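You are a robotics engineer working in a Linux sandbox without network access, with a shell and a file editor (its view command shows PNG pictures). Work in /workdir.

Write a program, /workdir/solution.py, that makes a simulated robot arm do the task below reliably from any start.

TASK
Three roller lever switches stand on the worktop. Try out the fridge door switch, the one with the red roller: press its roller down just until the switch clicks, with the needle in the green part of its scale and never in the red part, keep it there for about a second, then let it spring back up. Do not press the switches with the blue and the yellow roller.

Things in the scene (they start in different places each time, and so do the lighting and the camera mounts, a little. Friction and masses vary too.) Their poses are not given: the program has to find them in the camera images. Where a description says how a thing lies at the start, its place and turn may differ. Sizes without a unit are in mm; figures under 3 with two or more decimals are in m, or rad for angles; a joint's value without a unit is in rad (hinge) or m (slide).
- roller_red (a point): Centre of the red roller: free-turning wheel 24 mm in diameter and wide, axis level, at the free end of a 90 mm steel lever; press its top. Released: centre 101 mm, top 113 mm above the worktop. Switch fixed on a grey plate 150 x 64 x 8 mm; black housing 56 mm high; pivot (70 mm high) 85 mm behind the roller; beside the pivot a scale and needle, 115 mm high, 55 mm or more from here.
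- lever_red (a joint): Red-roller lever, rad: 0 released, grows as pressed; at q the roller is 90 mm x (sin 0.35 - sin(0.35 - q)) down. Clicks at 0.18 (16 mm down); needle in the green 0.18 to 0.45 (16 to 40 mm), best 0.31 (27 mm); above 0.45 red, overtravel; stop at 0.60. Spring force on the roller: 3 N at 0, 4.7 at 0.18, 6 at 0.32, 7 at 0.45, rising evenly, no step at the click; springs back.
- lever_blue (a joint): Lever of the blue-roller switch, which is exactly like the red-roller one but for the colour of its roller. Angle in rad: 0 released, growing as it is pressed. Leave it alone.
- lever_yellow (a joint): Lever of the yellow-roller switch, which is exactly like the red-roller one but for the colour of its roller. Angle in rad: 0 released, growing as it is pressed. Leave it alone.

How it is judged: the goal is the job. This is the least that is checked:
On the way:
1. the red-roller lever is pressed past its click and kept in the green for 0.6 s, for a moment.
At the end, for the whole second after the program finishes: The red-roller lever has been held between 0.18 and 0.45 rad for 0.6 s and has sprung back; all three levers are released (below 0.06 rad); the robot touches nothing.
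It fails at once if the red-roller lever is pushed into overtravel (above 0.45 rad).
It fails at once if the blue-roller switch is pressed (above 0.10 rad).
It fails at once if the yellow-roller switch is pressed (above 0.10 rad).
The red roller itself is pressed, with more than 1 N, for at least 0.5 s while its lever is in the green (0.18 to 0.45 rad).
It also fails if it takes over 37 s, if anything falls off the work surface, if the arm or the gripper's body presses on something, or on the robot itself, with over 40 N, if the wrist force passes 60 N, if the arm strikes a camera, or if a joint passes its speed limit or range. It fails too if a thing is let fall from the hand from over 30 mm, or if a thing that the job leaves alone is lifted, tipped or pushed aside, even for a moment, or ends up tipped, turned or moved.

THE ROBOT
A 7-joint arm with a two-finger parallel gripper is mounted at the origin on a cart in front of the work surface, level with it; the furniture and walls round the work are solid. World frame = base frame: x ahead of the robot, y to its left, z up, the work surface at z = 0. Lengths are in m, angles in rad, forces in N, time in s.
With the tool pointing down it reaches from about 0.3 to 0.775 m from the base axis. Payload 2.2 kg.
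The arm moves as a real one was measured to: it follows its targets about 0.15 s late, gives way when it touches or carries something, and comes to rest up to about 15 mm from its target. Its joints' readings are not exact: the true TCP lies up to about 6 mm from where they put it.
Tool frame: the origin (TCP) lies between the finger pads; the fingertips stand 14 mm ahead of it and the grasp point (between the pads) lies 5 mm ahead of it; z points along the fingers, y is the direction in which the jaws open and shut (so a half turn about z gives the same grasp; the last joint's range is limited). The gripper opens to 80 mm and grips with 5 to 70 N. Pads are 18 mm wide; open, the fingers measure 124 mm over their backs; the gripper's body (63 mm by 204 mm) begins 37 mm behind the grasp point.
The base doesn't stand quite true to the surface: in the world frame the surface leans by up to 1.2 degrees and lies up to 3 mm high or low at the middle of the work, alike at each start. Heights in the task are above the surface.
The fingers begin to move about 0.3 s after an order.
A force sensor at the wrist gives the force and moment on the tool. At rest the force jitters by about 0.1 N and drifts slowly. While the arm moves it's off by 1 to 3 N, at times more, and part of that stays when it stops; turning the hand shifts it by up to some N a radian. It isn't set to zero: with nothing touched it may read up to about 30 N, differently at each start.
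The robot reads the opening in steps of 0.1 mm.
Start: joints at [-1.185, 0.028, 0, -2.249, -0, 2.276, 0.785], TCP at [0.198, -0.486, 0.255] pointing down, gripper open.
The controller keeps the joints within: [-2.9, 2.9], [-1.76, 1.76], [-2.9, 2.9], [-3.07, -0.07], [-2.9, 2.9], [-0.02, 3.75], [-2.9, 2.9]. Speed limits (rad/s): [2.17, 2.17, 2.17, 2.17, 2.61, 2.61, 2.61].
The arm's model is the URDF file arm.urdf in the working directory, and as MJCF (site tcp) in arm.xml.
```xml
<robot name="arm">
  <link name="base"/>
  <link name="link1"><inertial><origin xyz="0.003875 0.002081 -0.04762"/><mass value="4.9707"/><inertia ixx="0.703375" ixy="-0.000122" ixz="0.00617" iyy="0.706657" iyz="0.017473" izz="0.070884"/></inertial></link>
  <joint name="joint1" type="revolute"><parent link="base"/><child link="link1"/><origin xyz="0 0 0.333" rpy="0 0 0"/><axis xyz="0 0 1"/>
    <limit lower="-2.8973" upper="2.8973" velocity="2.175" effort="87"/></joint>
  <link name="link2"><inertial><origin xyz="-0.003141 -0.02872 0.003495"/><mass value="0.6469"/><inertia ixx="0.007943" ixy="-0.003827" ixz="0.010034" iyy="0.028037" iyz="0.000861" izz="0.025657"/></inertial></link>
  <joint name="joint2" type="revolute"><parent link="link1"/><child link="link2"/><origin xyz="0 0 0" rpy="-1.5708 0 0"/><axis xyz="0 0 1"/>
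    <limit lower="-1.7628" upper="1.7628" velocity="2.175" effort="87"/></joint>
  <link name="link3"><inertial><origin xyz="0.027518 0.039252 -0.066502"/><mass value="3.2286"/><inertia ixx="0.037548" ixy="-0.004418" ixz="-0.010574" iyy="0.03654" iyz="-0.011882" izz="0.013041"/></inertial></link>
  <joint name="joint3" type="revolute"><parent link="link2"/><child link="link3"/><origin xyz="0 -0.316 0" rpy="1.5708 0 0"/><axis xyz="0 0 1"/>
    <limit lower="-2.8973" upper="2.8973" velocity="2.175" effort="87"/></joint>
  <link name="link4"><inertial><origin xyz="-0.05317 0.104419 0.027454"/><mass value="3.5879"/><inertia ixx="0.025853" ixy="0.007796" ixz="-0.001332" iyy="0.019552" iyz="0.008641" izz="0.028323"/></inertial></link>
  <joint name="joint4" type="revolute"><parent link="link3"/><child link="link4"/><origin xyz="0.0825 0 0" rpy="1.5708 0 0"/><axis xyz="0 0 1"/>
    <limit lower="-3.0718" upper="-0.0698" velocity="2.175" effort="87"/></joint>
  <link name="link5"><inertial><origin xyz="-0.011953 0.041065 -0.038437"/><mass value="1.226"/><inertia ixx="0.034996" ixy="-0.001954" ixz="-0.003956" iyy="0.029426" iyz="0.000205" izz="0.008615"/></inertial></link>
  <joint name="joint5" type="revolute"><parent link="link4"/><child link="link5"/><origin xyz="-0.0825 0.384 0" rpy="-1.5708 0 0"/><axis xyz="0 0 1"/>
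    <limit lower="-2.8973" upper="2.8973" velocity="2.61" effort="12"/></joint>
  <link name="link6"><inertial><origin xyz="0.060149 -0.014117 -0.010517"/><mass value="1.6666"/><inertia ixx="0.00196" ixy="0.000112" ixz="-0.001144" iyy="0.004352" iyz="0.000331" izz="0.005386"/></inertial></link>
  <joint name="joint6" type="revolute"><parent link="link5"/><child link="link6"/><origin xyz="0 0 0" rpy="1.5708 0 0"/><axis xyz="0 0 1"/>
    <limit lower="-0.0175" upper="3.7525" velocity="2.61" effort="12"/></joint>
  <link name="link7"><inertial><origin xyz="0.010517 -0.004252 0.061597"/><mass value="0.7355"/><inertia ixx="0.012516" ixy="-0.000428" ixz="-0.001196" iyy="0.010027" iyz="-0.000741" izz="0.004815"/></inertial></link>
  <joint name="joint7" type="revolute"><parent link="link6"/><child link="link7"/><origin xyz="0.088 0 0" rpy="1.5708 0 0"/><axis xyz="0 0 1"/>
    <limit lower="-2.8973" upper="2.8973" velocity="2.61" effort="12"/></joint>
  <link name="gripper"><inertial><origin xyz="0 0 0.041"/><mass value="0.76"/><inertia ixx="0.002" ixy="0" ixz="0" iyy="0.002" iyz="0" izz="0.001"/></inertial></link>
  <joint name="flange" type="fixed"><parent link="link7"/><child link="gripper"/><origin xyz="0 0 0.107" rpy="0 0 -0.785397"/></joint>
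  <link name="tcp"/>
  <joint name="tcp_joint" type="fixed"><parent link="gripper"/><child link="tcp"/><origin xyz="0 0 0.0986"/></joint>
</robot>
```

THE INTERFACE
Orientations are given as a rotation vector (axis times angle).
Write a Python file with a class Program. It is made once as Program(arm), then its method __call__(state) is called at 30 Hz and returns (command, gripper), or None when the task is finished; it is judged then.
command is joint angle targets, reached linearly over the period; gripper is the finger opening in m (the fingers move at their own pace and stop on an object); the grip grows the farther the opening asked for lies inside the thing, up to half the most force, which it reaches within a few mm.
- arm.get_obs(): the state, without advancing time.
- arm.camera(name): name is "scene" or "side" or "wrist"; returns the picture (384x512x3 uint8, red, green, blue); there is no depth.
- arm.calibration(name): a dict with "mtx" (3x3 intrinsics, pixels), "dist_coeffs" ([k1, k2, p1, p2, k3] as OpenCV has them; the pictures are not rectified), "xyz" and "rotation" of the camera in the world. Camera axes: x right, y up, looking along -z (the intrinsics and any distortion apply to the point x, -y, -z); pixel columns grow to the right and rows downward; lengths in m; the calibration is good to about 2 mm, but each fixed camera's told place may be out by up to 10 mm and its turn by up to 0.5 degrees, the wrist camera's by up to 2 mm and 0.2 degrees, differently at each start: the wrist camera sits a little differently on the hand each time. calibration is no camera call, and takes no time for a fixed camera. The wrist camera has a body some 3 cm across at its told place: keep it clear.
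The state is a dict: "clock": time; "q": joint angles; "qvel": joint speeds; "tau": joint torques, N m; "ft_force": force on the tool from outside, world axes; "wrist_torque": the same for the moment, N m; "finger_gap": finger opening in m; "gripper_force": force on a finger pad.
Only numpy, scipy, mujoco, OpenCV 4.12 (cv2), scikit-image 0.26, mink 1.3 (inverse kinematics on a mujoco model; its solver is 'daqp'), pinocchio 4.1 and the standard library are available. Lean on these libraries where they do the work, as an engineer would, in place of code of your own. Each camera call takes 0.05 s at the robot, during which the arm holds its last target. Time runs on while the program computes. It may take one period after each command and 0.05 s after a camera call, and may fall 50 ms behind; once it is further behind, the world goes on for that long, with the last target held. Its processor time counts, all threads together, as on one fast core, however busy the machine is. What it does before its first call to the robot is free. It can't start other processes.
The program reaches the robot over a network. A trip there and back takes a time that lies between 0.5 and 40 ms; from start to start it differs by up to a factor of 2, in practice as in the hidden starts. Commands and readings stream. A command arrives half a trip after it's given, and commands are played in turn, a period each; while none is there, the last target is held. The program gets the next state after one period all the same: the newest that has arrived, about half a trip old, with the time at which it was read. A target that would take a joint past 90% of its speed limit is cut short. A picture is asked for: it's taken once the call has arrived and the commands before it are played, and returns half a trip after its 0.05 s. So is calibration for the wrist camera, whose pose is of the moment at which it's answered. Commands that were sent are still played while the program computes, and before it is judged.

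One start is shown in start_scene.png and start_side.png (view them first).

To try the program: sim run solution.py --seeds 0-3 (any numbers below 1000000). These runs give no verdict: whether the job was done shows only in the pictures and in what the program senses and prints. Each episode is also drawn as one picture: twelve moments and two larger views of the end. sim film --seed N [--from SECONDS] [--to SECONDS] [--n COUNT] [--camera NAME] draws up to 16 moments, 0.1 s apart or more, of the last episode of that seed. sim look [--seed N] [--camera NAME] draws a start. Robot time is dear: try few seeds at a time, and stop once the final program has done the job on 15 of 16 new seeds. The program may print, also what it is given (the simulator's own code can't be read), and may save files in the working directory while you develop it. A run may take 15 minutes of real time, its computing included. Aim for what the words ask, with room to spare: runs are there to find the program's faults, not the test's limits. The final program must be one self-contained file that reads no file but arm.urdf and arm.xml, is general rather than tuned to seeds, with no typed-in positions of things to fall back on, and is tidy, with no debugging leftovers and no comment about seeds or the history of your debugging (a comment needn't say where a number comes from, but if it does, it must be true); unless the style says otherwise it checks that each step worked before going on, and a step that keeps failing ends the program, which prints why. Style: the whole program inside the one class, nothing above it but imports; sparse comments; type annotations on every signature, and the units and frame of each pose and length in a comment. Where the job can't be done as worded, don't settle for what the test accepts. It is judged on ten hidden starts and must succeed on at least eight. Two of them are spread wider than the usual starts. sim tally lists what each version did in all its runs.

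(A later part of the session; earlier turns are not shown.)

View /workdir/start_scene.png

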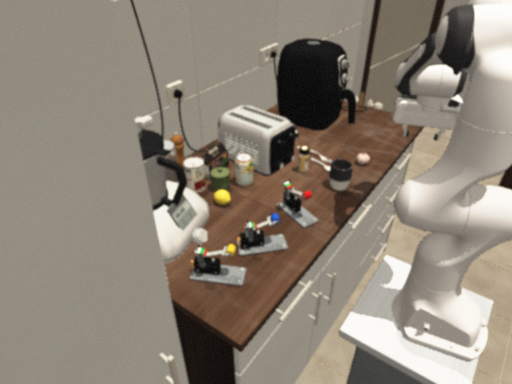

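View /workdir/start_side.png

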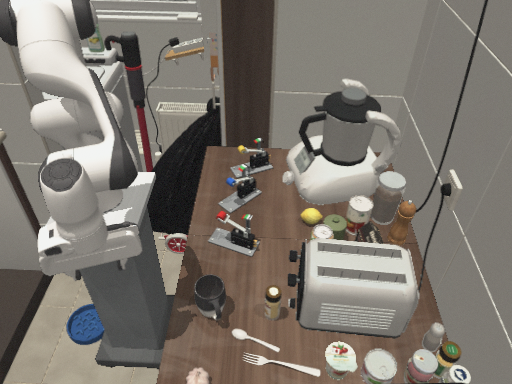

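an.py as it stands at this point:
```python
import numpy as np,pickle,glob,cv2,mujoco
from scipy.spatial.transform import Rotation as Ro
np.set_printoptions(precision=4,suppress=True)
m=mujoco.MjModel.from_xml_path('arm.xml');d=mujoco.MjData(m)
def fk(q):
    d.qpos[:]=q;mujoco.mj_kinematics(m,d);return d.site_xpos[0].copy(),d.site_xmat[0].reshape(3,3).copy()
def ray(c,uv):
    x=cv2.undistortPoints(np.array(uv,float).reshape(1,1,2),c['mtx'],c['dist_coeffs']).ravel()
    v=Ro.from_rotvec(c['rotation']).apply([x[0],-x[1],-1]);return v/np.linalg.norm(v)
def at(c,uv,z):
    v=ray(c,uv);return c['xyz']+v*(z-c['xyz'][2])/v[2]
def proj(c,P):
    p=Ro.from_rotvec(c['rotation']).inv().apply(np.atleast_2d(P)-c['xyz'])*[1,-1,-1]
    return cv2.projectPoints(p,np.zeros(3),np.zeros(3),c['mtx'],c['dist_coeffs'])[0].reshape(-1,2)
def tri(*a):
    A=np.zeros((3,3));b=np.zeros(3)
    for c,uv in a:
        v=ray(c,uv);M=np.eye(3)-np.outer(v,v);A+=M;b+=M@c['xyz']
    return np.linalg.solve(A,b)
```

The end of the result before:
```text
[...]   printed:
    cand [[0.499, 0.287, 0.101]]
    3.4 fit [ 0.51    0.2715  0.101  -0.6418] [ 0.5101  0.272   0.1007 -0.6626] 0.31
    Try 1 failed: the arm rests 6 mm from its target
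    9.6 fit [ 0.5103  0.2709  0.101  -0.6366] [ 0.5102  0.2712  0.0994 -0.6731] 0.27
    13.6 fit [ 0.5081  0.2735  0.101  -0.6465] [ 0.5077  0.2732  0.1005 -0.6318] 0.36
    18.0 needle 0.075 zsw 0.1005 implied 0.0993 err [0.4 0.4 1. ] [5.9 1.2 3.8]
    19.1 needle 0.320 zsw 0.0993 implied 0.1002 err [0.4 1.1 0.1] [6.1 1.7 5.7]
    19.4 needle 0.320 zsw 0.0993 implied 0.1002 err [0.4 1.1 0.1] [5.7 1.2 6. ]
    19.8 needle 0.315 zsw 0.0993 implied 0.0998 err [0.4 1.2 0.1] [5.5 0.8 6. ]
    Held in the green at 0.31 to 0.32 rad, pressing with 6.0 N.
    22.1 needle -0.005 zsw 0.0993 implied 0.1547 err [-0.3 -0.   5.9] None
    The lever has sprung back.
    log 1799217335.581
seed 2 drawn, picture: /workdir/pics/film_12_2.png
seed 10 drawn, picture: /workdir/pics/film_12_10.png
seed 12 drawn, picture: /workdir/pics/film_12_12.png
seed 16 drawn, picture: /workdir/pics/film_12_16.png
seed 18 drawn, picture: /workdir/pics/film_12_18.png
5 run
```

```bash
cd /workdir; sim film --seed 18 --from 3 --to 20 --n 6 --camera side; python -c "
from an import *
np.set_printoptions(precision=1,linewidth=150)
L,V,N=pickle.load(open('d/r_1799217335.581.pkl','rb'))
for st,q,pose,t in L[::8]:
    p,R=fk(st['q']);print(round(st['clock'],2),p*1e3,round(np.arctan2(R[1,0],R[0,0]),2),(p-fk(q)[0])*1e3,st['ft_force']-L[0][0]['ft_force'],(st['wrist_torque']-L[0][0]['wrist_torque'])*10)
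"
```

View /workdir/pics/film_12_18.png

```text
picture: /workdir/pics/part_0_18.png
0.0 [ 197.5 -486.3  253. ] -1.18 [-0. -0. -0.] [0. 0. 0.] [0. 0. 0.]
0.42 [ 197.5 -486.2  252.4] -1.18 [-9.8 -3.3 -0.6] [-0.  -0.1  0.3] [ 0. -0. -0.]
0.69 [ 208.7 -481.4  251.7] -1.16 [-43.7 -17.3  -1.4] [-0.9 -1.8  0.6] [-0.5  1.   0.1]
0.96 [ 262.5 -455.1  251.6] -1.08 [-74.9 -41.2  -1.7] [-3.  -2.1  0.9] [-0.8  1.   0.5]
1.23 [ 355.5 -395.9  252. ] -0.94 [-85.2 -80.4  -1.4] [-0.2 -1.1  1.5] [-1.3  0.5  1.2]
1.49 [ 460.2 -286.1  251.4] -0.75 [ -64.4 -116.9   -1.8] [ 0.4 -0.6 -0.7] [-1.1 -0.5  2.2]
1.76 [ 536.7 -130.7  250.9] -0.54 [ -23.7 -127.6   -2. ] [-1.2 -3.2  2.8] [-0.2 -0.9  3.3]
2.02 [560.4  35.9 250.3] -0.33 [  10.4 -105.5   -2.2] [ 1.4 -3.3  1.8] [ 0.9 -0.6  4.1]
2.29 [541.7 172.  249.9] -0.15 [ 20.  -64.8  -2.3] [ 1.5 -0.4  2.5] [1.3 0.2 4.7]
2.56 [512.9 254.2 249.6] -0.04 [ 10.1 -25.4  -2.4] [0.1 0.1 0.4] [1.1 0.8 5. ]
2.83 [498.5 285.  249.4] 0.01 [-0.6 -1.8 -2.6] [ 0.6 -1.4  0.3] [0.6 0.8 5.1]
3.09 [498.1 286.4 249.4] 0.01 [-1.1 -0.5 -2.6] [ 0.6 -2.4  0. ] [-0.1  0.5  5.1]
3.36 [498.3 286.1 249.4] 0.01 [-0.9 -0.8 -2.6] [ 0.6 -2.5 -0.2] [0.  0.5 5.1]
3.76 [498.3 286.1 249.4] 0.01 [-1.6 -0.2  0.8] [ 0.3 -2.6 -0. ] [-0.1  0.6  5.1]
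4.03 [498.2 284.9 245.3] -0.02 [-4.4  0.9 10.7] [-0.4 -2.1  0.3] [0.1 0.5 5.1]
4.29 [497.8 280.9 230.3] -0.14 [-8.3  1.  17.4] [-0.4 -2.7 -0.4] [0.3 0.5 4.8]
4.56 [502.1 277.8 208.3] -0.33 [-6.7  2.4 16.4] [-0.1 -1.1  0.1] [ 0.5 -0.1  4.2]
4.83 [506.4 274.5 187.4] -0.51 [-3.6  1.9  7.9] [ 0.2 -1.9 -0.1] [ 0.4 -0.3  3.4]
5.09 [505.7 271.8 176.7] -0.61 [-4.5 -0.2 -0.3] [-3.9 -2.   0.4] [-0.1  2.9  4.8]
5.36 [505.  271.4 175.6] -0.63 [-5.2 -0.5 -1.4] [-4.3 -3.   0.6] [-0.5  3.7  5.1]
5.62 [504.9 271.4 175.6] -0.63 [-5.6 -0.6 -1.5] [-4.2 -3.1  0.6] [-0.5  3.7  5.2]
5.89 [505.2 271.5 175.3] -0.63 [-8.8 -0.8 -2.9] [-6.6 -3.1  0.1] [-1.2  5.8  6.5]
6.16 [506.2 271.5 174.2] -0.64 [-10.7  -1.   -5.6] [-9.4 -3.9  0. ] [-2.3  9.4  8.3]
6.42 [506.8 271.5 173.8] -0.65 [-12.5  -1.3  -8.2] [-12.5  -4.6  -0.1] [-3.4 13.1 10.3]
6.69 [507.  271.4 173.8] -0.65 [-14.4  -1.6 -10.4] [-14.   -5.   -0.8] [-4.7 15.4 11.2]
6.96 [516.8 268.7 179.1] -0.68 [-4.1 -5.5 -5.9] [-2.  -3.9 -0.2] [-3.2  2.   2.7]
7.22 [518.4 268.2 180.2] -0.69 [-1.8 -6.5 -5.5] [-2.4 -5.1  1.2] [-4.8  2.6  2.1]
7.49 [518.3 268.3 180.3] -0.69 [ -1.3  -7.9 -11.9] [-1.4 -6.  -0.2] [-7.4  2.2  0.8]
7.76 [519.6 267.5 183.4] -0.62 [  1.5 -11.6 -22.2] [ -2.9 -13.4  -2.7] [-18.6   5.8  -1.5]
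8.03 [519.6 268.5 197.2] -0.44 [  3.9 -14.3 -26.2] [ -3.8 -12.5  -1.8] [-16.7   8.2   1.8]
8.29 [517.4 287.1 221.8] -0.17 [  4.7   1.1 -19.1] [-0.5 -1.8 -0.5] [0.5 1.1 4.5]
8.56 [516.  287.5 237.4] 0.07 [  5.9  -0.8 -16.2] [ 1.2 -2.3 -0.3] [-0.5  1.1  5.3]
8.82 [513.1 289.8 249.7] 0.25 [ 4.2  0.7 -9.7] [ 2.1 -2.2 -0.2] [-0.4  1.2  5.6]
9.09 [511.8 290.3 253.8] 0.33 [ 3.1  1.  -6.2] [ 0.8 -2.7 -0. ] [-0.6  1.2  5.7]
9.36 [511.7 290.3 253.9] 0.34 [ 3.   1.1 -6.1] [ 1.1 -2.9  0.1] [-0.5  1.3  5.7]
9.76 [511.7 290.4 253.9] 0.34 [ 3.   1.1 -6. ] [ 1.1 -2.9  0. ] [-0.5  1.3  5.6]
10.03 [511.7 290.3 253.8] 0.34 [ 2.2  1.6 -2.8] [ 1.1 -2.7  0.1] [-0.5  1.3  5.7]
10.29 [511.6 290.3 253.6] 0.32 [0.  3.3 7.1] [ 0.6 -2.9 -0.2] [-0.5  1.2  5.7]
10.56 [511.2 287.7 243.6] 0.18 [-3.4  3.9 13.4] [ 1.  -2.1 -0.1] [-0.2  0.9  5.4]
10.82 [512.3 283.  226.6] -0.05 [-5.1  3.  14.7] [ 1.  -2.4  0.3] [0.1 0.6 4.9]
11.09 [515.  279.3 207.7] -0.3 [-4.2  2.7 11.3] [ 1.1 -2.4  0.4] [0.1 0.4 4.1]
11.36 [510.8 277.  192.5] -0.5 [-9.4  2.7  5.3] [-11.7  -1.3   3. ] [ 4.2 15.7 12.8]
11.62 [508.4 272.  185. ] -0.63 [-12.   -1.7   0.3] [-9.1 -4.4  1.6] [-3.8 10.3  8.2]
11.89 [513.9 270.4 183.1] -0.69 [-6.4 -3.4 -1.6] [-1.5 -1.9 -0.1] [-1.2  1.4  2.7]
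12.16 [513.9 270.4 183. ] -0.69 [-6.4 -3.3 -1.7] [-1.1 -2.  -0.1] [-1.   1.2  2.7]
12.43 [514.  270.4 183. ] -0.69 [-4.2 -3.8  1.9] [-1.  -1.8  0.4] [-0.8  0.8  2.4]
12.69 [513.  270.3 179.5] -0.69 [-2.9 -4.6  1.4] [-0.5 -1.  -0.4] [-0.1 -0.   2.4]
12.96 [511.8 271.  176.5] -0.69 [-2.8 -4.2 -1.3] [-0.8 -3.5  0.7] [-2.3  0.6  1.6]
13.22 [511.7 271.  176.5] -0.69 [-1.9 -4.3 -1.7] [-0.7 -4.6  0.7] [-3.7  0.7  1. ]
13.49 [511.7 271.  176.5] -0.69 [-0.8 -4.5 -2.1] [-1.2 -5.7  1.1] [-4.7  1.   0.7]
13.89 [511.6 270.9 176.4] -0.68 [ 0.1 -4.8 -1.9] [-1.2 -6.1  0.6] [-5.7  0.9  0.3]
14.16 [510.8 270.9 176. ] -0.68 [ 0.4 -5.4  4.9] [-1.6 -7.1  1.1] [-5.6  1.   0.3]
14.43 [508.9 270.6 169.7] -0.66 [-0.6 -6.9 13.8] [-3.1 -7.6  2.4] [-5.2  1.2  0.7]
14.69 [503.9 272.2 153.3] -0.64 [-6.7 -6.9 10.6] [-1.5 -2.1 -0.1] [-0.1  0.   2.9]
14.96 [503.6 276.7 139.9] -0.62 [-10.2  -0.5   0.4] [-6.4 -4.5  1.5] [-2.3  6.6  5.2]
15.22 [504.8 276.3 138.3] -0.61 [-11.2   1.3  -1.7] [-6.8 -3.3  0.2] [-1.9  8.6  6.6]
15.49 [507.1 273.9 137.6] -0.62 [-10.1   0.3  -2.9] [-7.1 -3.4 -0.2] [-2.5  7.9  6.4]
15.76 [508.7 272.3 137.5] -0.62 [-8.2 -1.7 -3.7] [-6.7 -3.5 -0.4] [-2.6  7.8  6.7]
16.02 [508.7 272.2 137.5] -0.62 [-7.6 -2.4 -4.3] [-6.9 -3.4 -0.2] [-2.7  7.8  6.6]
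16.29 [508.7 272.2 137.4] -0.62 [-7.  -3.1 -5. ] [-6.8 -3.4 -0.2] [-2.8  7.8  6.5]
16.56 [508.7 272.2 137.4] -0.62 [-6.3 -3.8 -5.3] [-6.6 -3.8 -0.3] [-3.3  7.7  6.1]
16.82 [508.4 272.6 137.4] -0.62 [-5.4 -4.5  0.1] [-7.8 -5.1  0.9] [-3.5  8.1  6.4]
17.09 [507.8 273.3 136.1] -0.63 [-4.5 -5.1 10.4] [-4.  -4.1  1.9] [-1.7  4.   4.2]
17.36 [507.1 274.2 124.2] -0.64 [-3.9 -4.9  6.1] [-3.4 -4.3  3.6] [-2.6  4.2  3.6]
17.62 [506.8 274.5 120.2] -0.64 [-3.5 -5.1  3.7] [-2.2 -3.4  4. ] [-2.8  3.   2.9]
17.89 [506.2 275.  119.3] -0.64 [-3.6 -4.9  4.2] [-0.8 -2.3  3.6] [-2.   2.   2.6]
18.29 [505.7 275.5 117.9] -0.64 [-3.9 -4.6  6. ] [-0.9 -2.5  3.8] [-1.5  1.6  2.7]
18.56 [505.3 275.7 114.7] -0.64 [-3.  -5.1 14.6] [-1.1 -2.   4.2] [-0.7  0.9  2.7]
18.82 [504.2 276.9 102.7] -0.64 [-3.5 -4.3  8.8] [-0.5 -2.1  5.4] [-0.2  0.5  2.7]
19.09 [503.8 277.5  98. ] -0.64 [-4.1 -3.7  4.2] [-0.9 -2.2  5.9] [-2.1  2.2  2.7]
19.62 [503.8 277.6  98.1] -0.64 [-4.3 -3.4  4.3] [-1.3 -2.8  5.9] [-2.9  2.7  2.7]
20.02 [503.7 277.7  98.1] -0.63 [-4.5 -2.6  2.9] [-1.6 -2.9  5.8] [-3.5  3.3  2.7]
20.29 [504.4 277.3  98.4] -0.64 [ -5.1  -1.2 -10.6] [-2.5 -4.   5.6] [-5.5  5.3  2.8]
20.56 [506.3 276.5 103.9] -0.64 [ -4.3   0.2 -28. ] [-8.7 -6.2  1.3] [-8.1 12.6  5.5]
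20.82 [506.9 274.8 126. ] -0.63 [ -3.9   0.1 -19. ] [-8.  -6.7 -1.5] [-6.8 11.1  6. ]
21.09 [507.3 273.7 136.3] -0.63 [ -3.7  -0.4 -18.4] [-6.  -5.  -2.4] [-6.   8.4  5. ]
21.36 [507.6 273.4 145. ] -0.63 [ -3.1  -0.2 -35.7] [-6.5 -6.2 -2. ] [-6.   8.1  4.7]
21.62 [507.7 273.3 175.6] -0.63 [ -2.9  -0.1 -10.8] [-3.8 -4.3 -0.6] [-3.9  5.1  3.7]
21.89 [507.8 273.4 182.4] -0.63 [-2.8  0.   0.6] [-1.8 -2.7  0.4] [-1.4  2.2  3.2]
```

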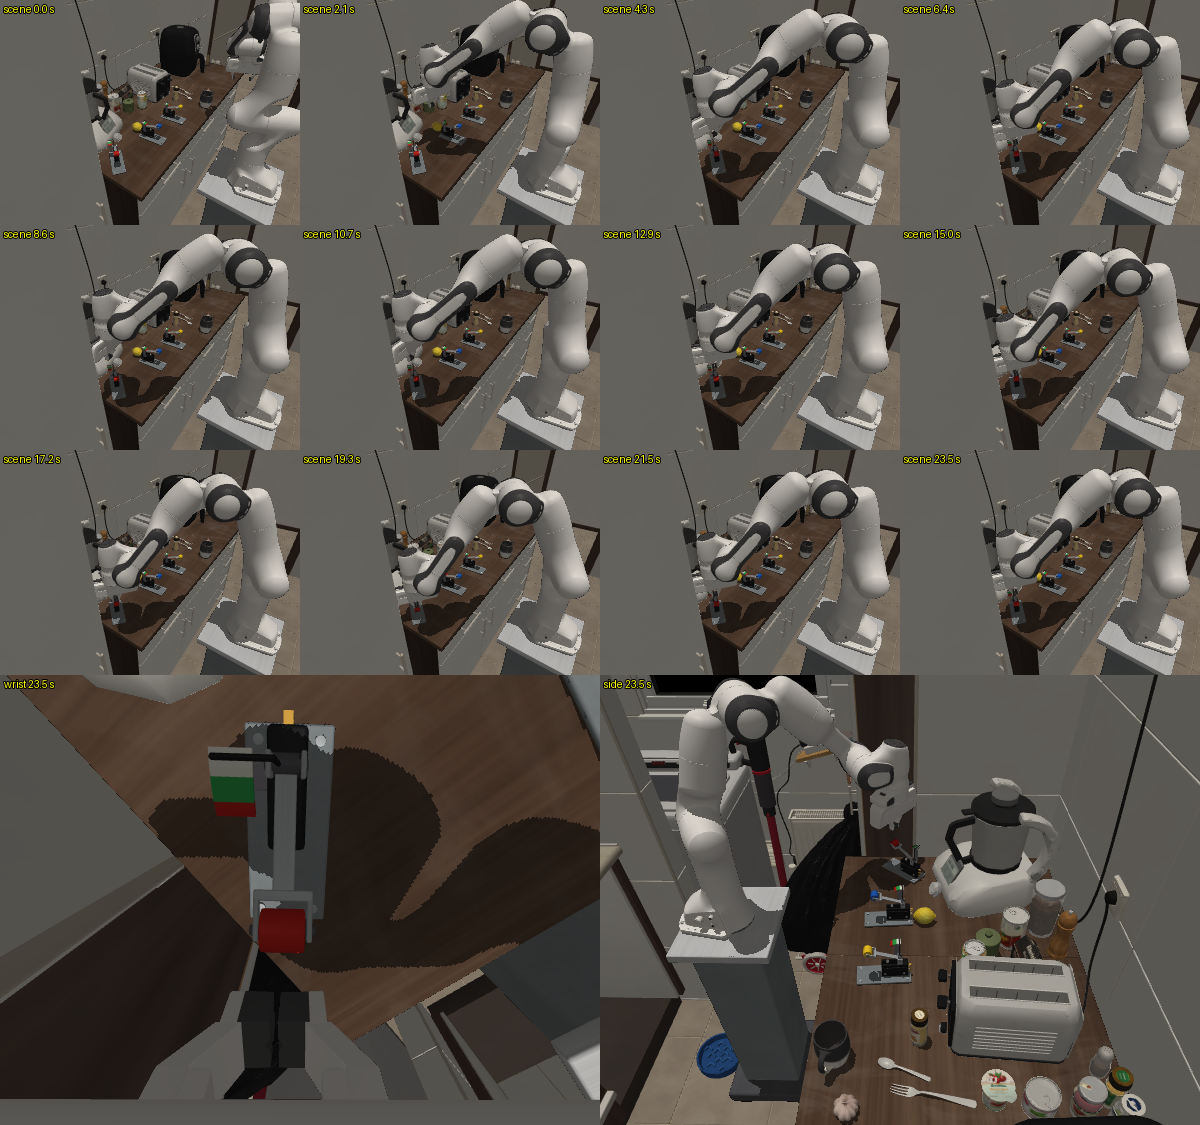

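```bash
cd /workdir; python -c "
from an import *
L,V,N=pickle.load(open('d/r_1799217335.581.pkl','rb'))
print([v[0] for v in V])
cv2.imwrite('m.png',np.vstack([np.hstack([cv2.resize(V[i][1]['image'],None,fx=2,fy=2) for i in r]) for r in ((0,1),(2,5))])[...,::-1])
"; sim tally
```

View /workdir/m.png

```text
['scene', 'side', 'wrist', 'wrist', 'wrist', 'wrist', 'wrist', 'wrist', 'wrist', 'wrist']
version 1, probe.py: 2 runs, on seeds 0-1; peak wrist force 0 N, highest fall 0 mm, largest shift of a thing to be left alone 0 mm
version 2, probe.py: 2 runs, on seeds 2-3; peak wrist force 1 N, highest fall 0 mm, largest shift of a thing to be left alone 0 mm
version 3, dev.py: 3 runs, on seeds 2-4; peak wrist force 9 N, highest fall 0 mm, largest shift of a thing to be left alone 0 mm
version 4, dev.py: 5 runs, on seeds 2,10,12,16,18; peak wrist force 16 N, highest fall 0 mm, largest shift of a thing to be left alone 0 mm
The program as it stands hasn't run.
```

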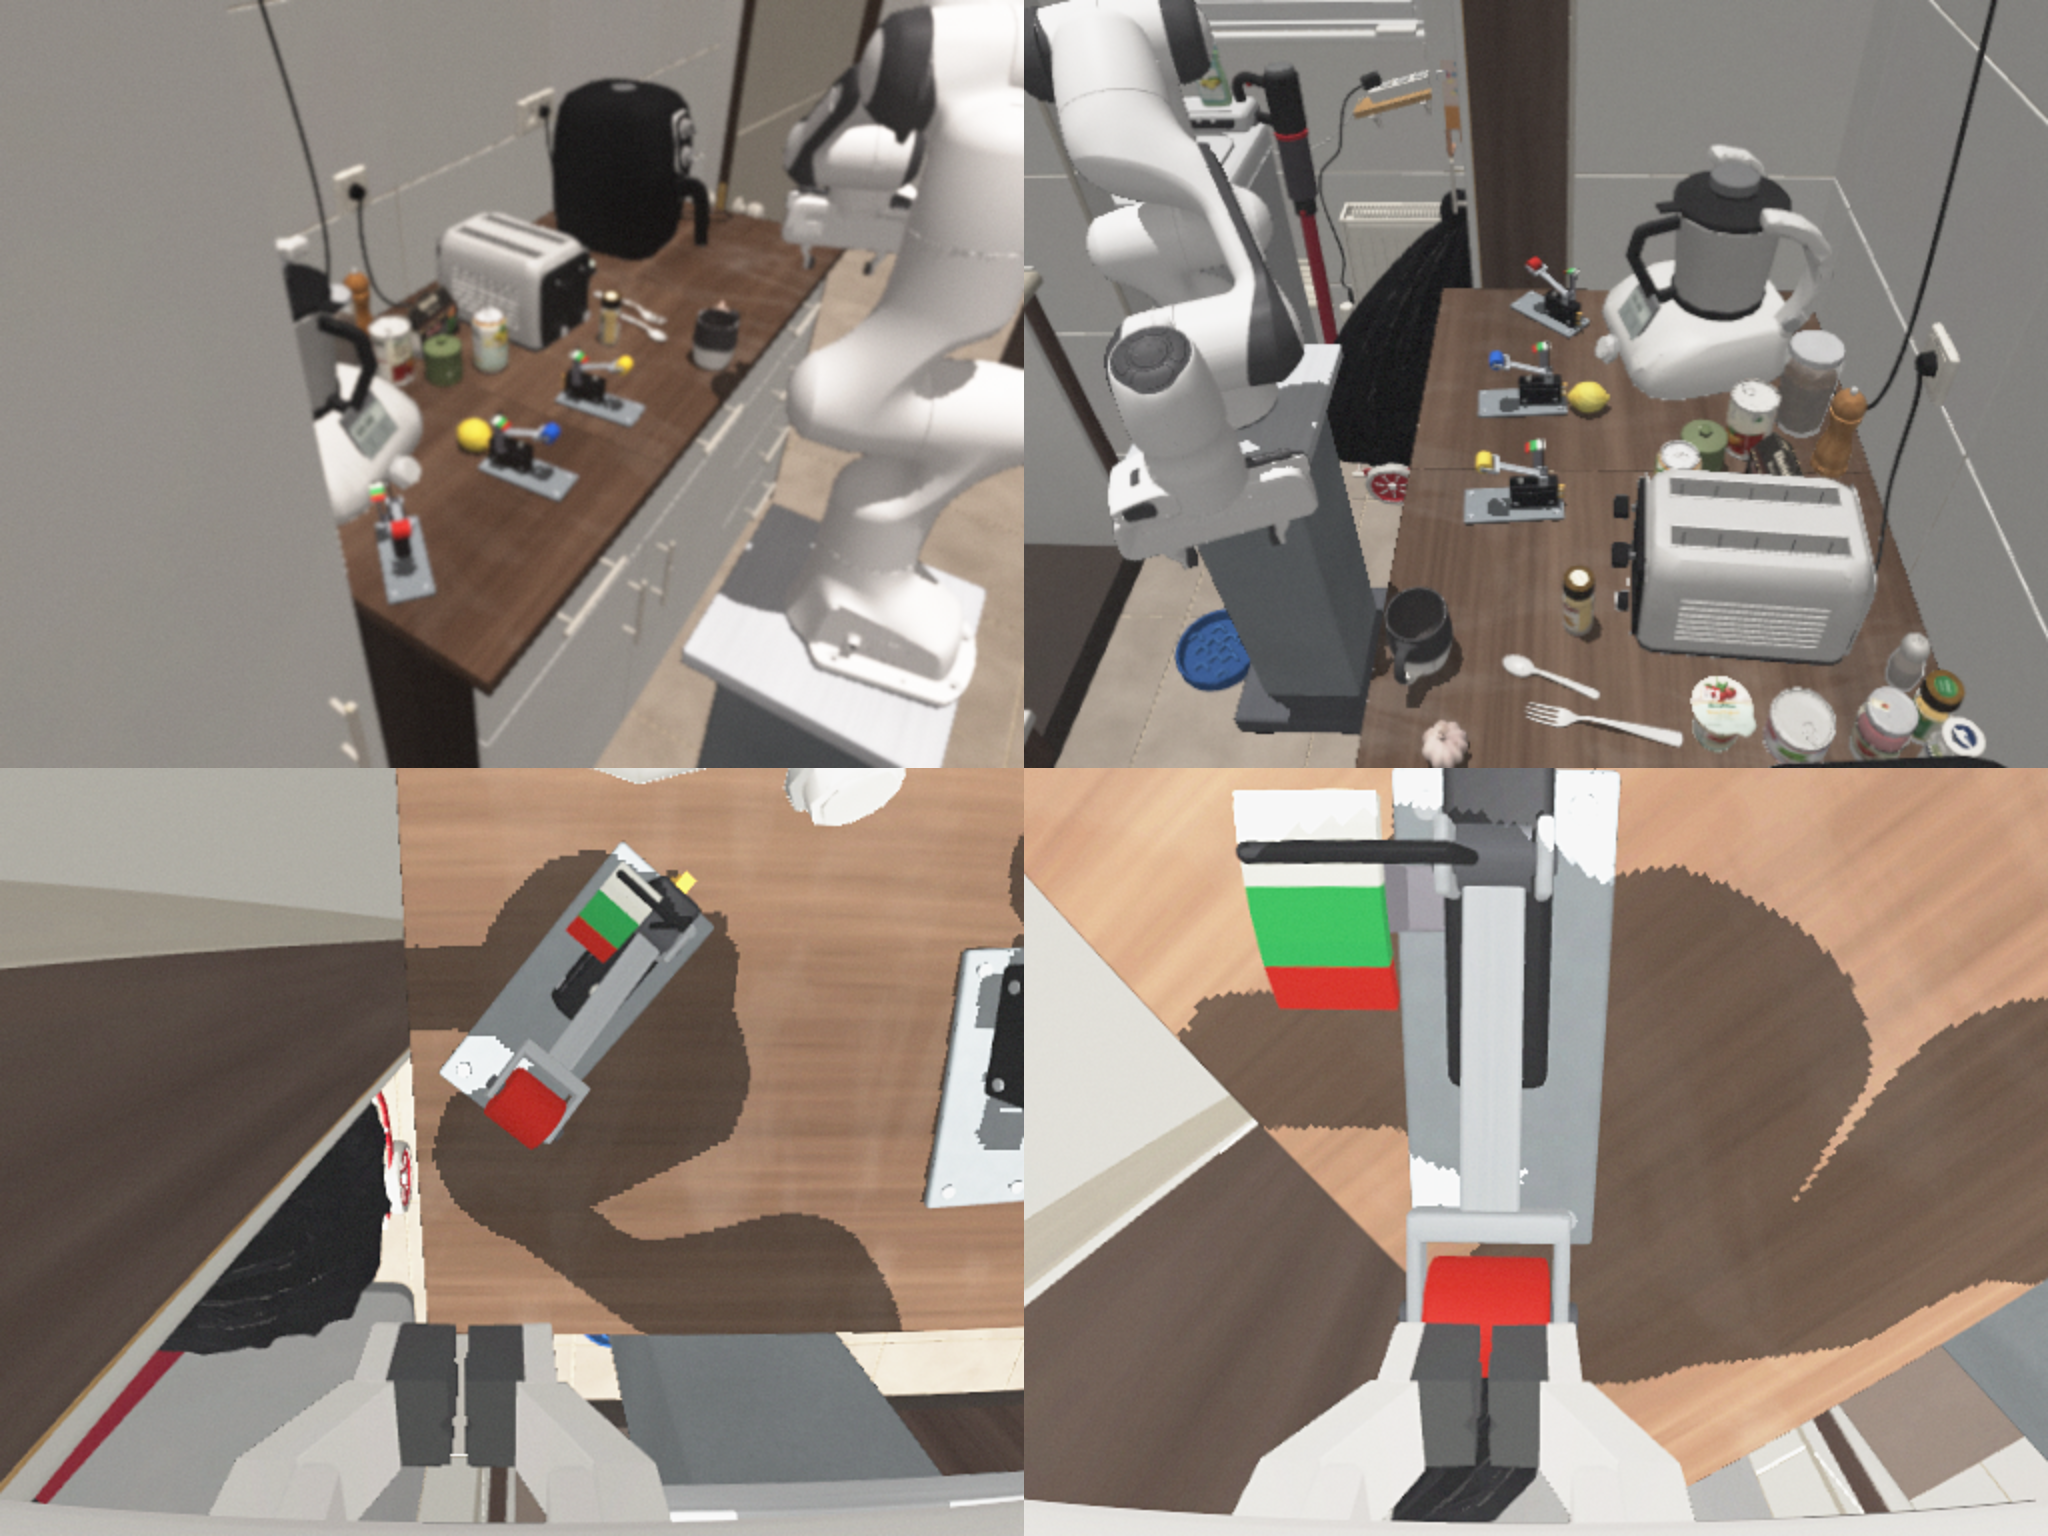

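```bash
cd /workdir; python -c "
from an import *
L,V,N=pickle.load(open('d/r_1799217335.581.pkl','rb'))
C,S,W=[V[i][1] for i in range(3)]
def line(*a,z=.2):
    A=[];b=[]
    for c,p,q in a:
        n=np.cross(ray(c,p),ray(c,q));n/=np.linalg.norm(n);A.append(n[:2]);b.append(n@c['xyz']-n[2]*z)
    return np.linalg.lstsq(np.array(A),np.array(b),rcond=None)[0]
print('front edge',line((S,(218,0),(229,144)),(C,(120,0),(189,384))), line((S,(218,0),(229,144)),(W,(0,365),(203,143))))
print('dark/grey',line((S,(273,0),(272,144)),(W,(0,100),(200,86))))
print('strip/grey',line((S,(276,0),(274,144)),(W,(0,56),(200,76))))
print('table edge',at(W,(200,86),0),at(W,(212,275),0),'knob',at(W,(420,27),.04))
print('handle',tri((S,(306,118)),(C,(182,170))),'display top',tri((S,(300,137)),(C,(190,197))),'toaster',tri((S,(315,238)),(C,(272,137))))
"
```

```text
front edge [0.3774 0.4648] [0.3773 0.4653]
dark/grey [0.5656 0.3944]
strip/grey [0.5734 0.2911]
table edge [0.5742 0.3369 0.    ] [0.344  0.3305 0.    ] knob [0.6291 0.1328 0.04  ]
handle [0.6705 0.1406 0.2572] display top [0.6538 0.1453 0.1761] toaster [ 0.6689 -0.3024  0.1732]
```

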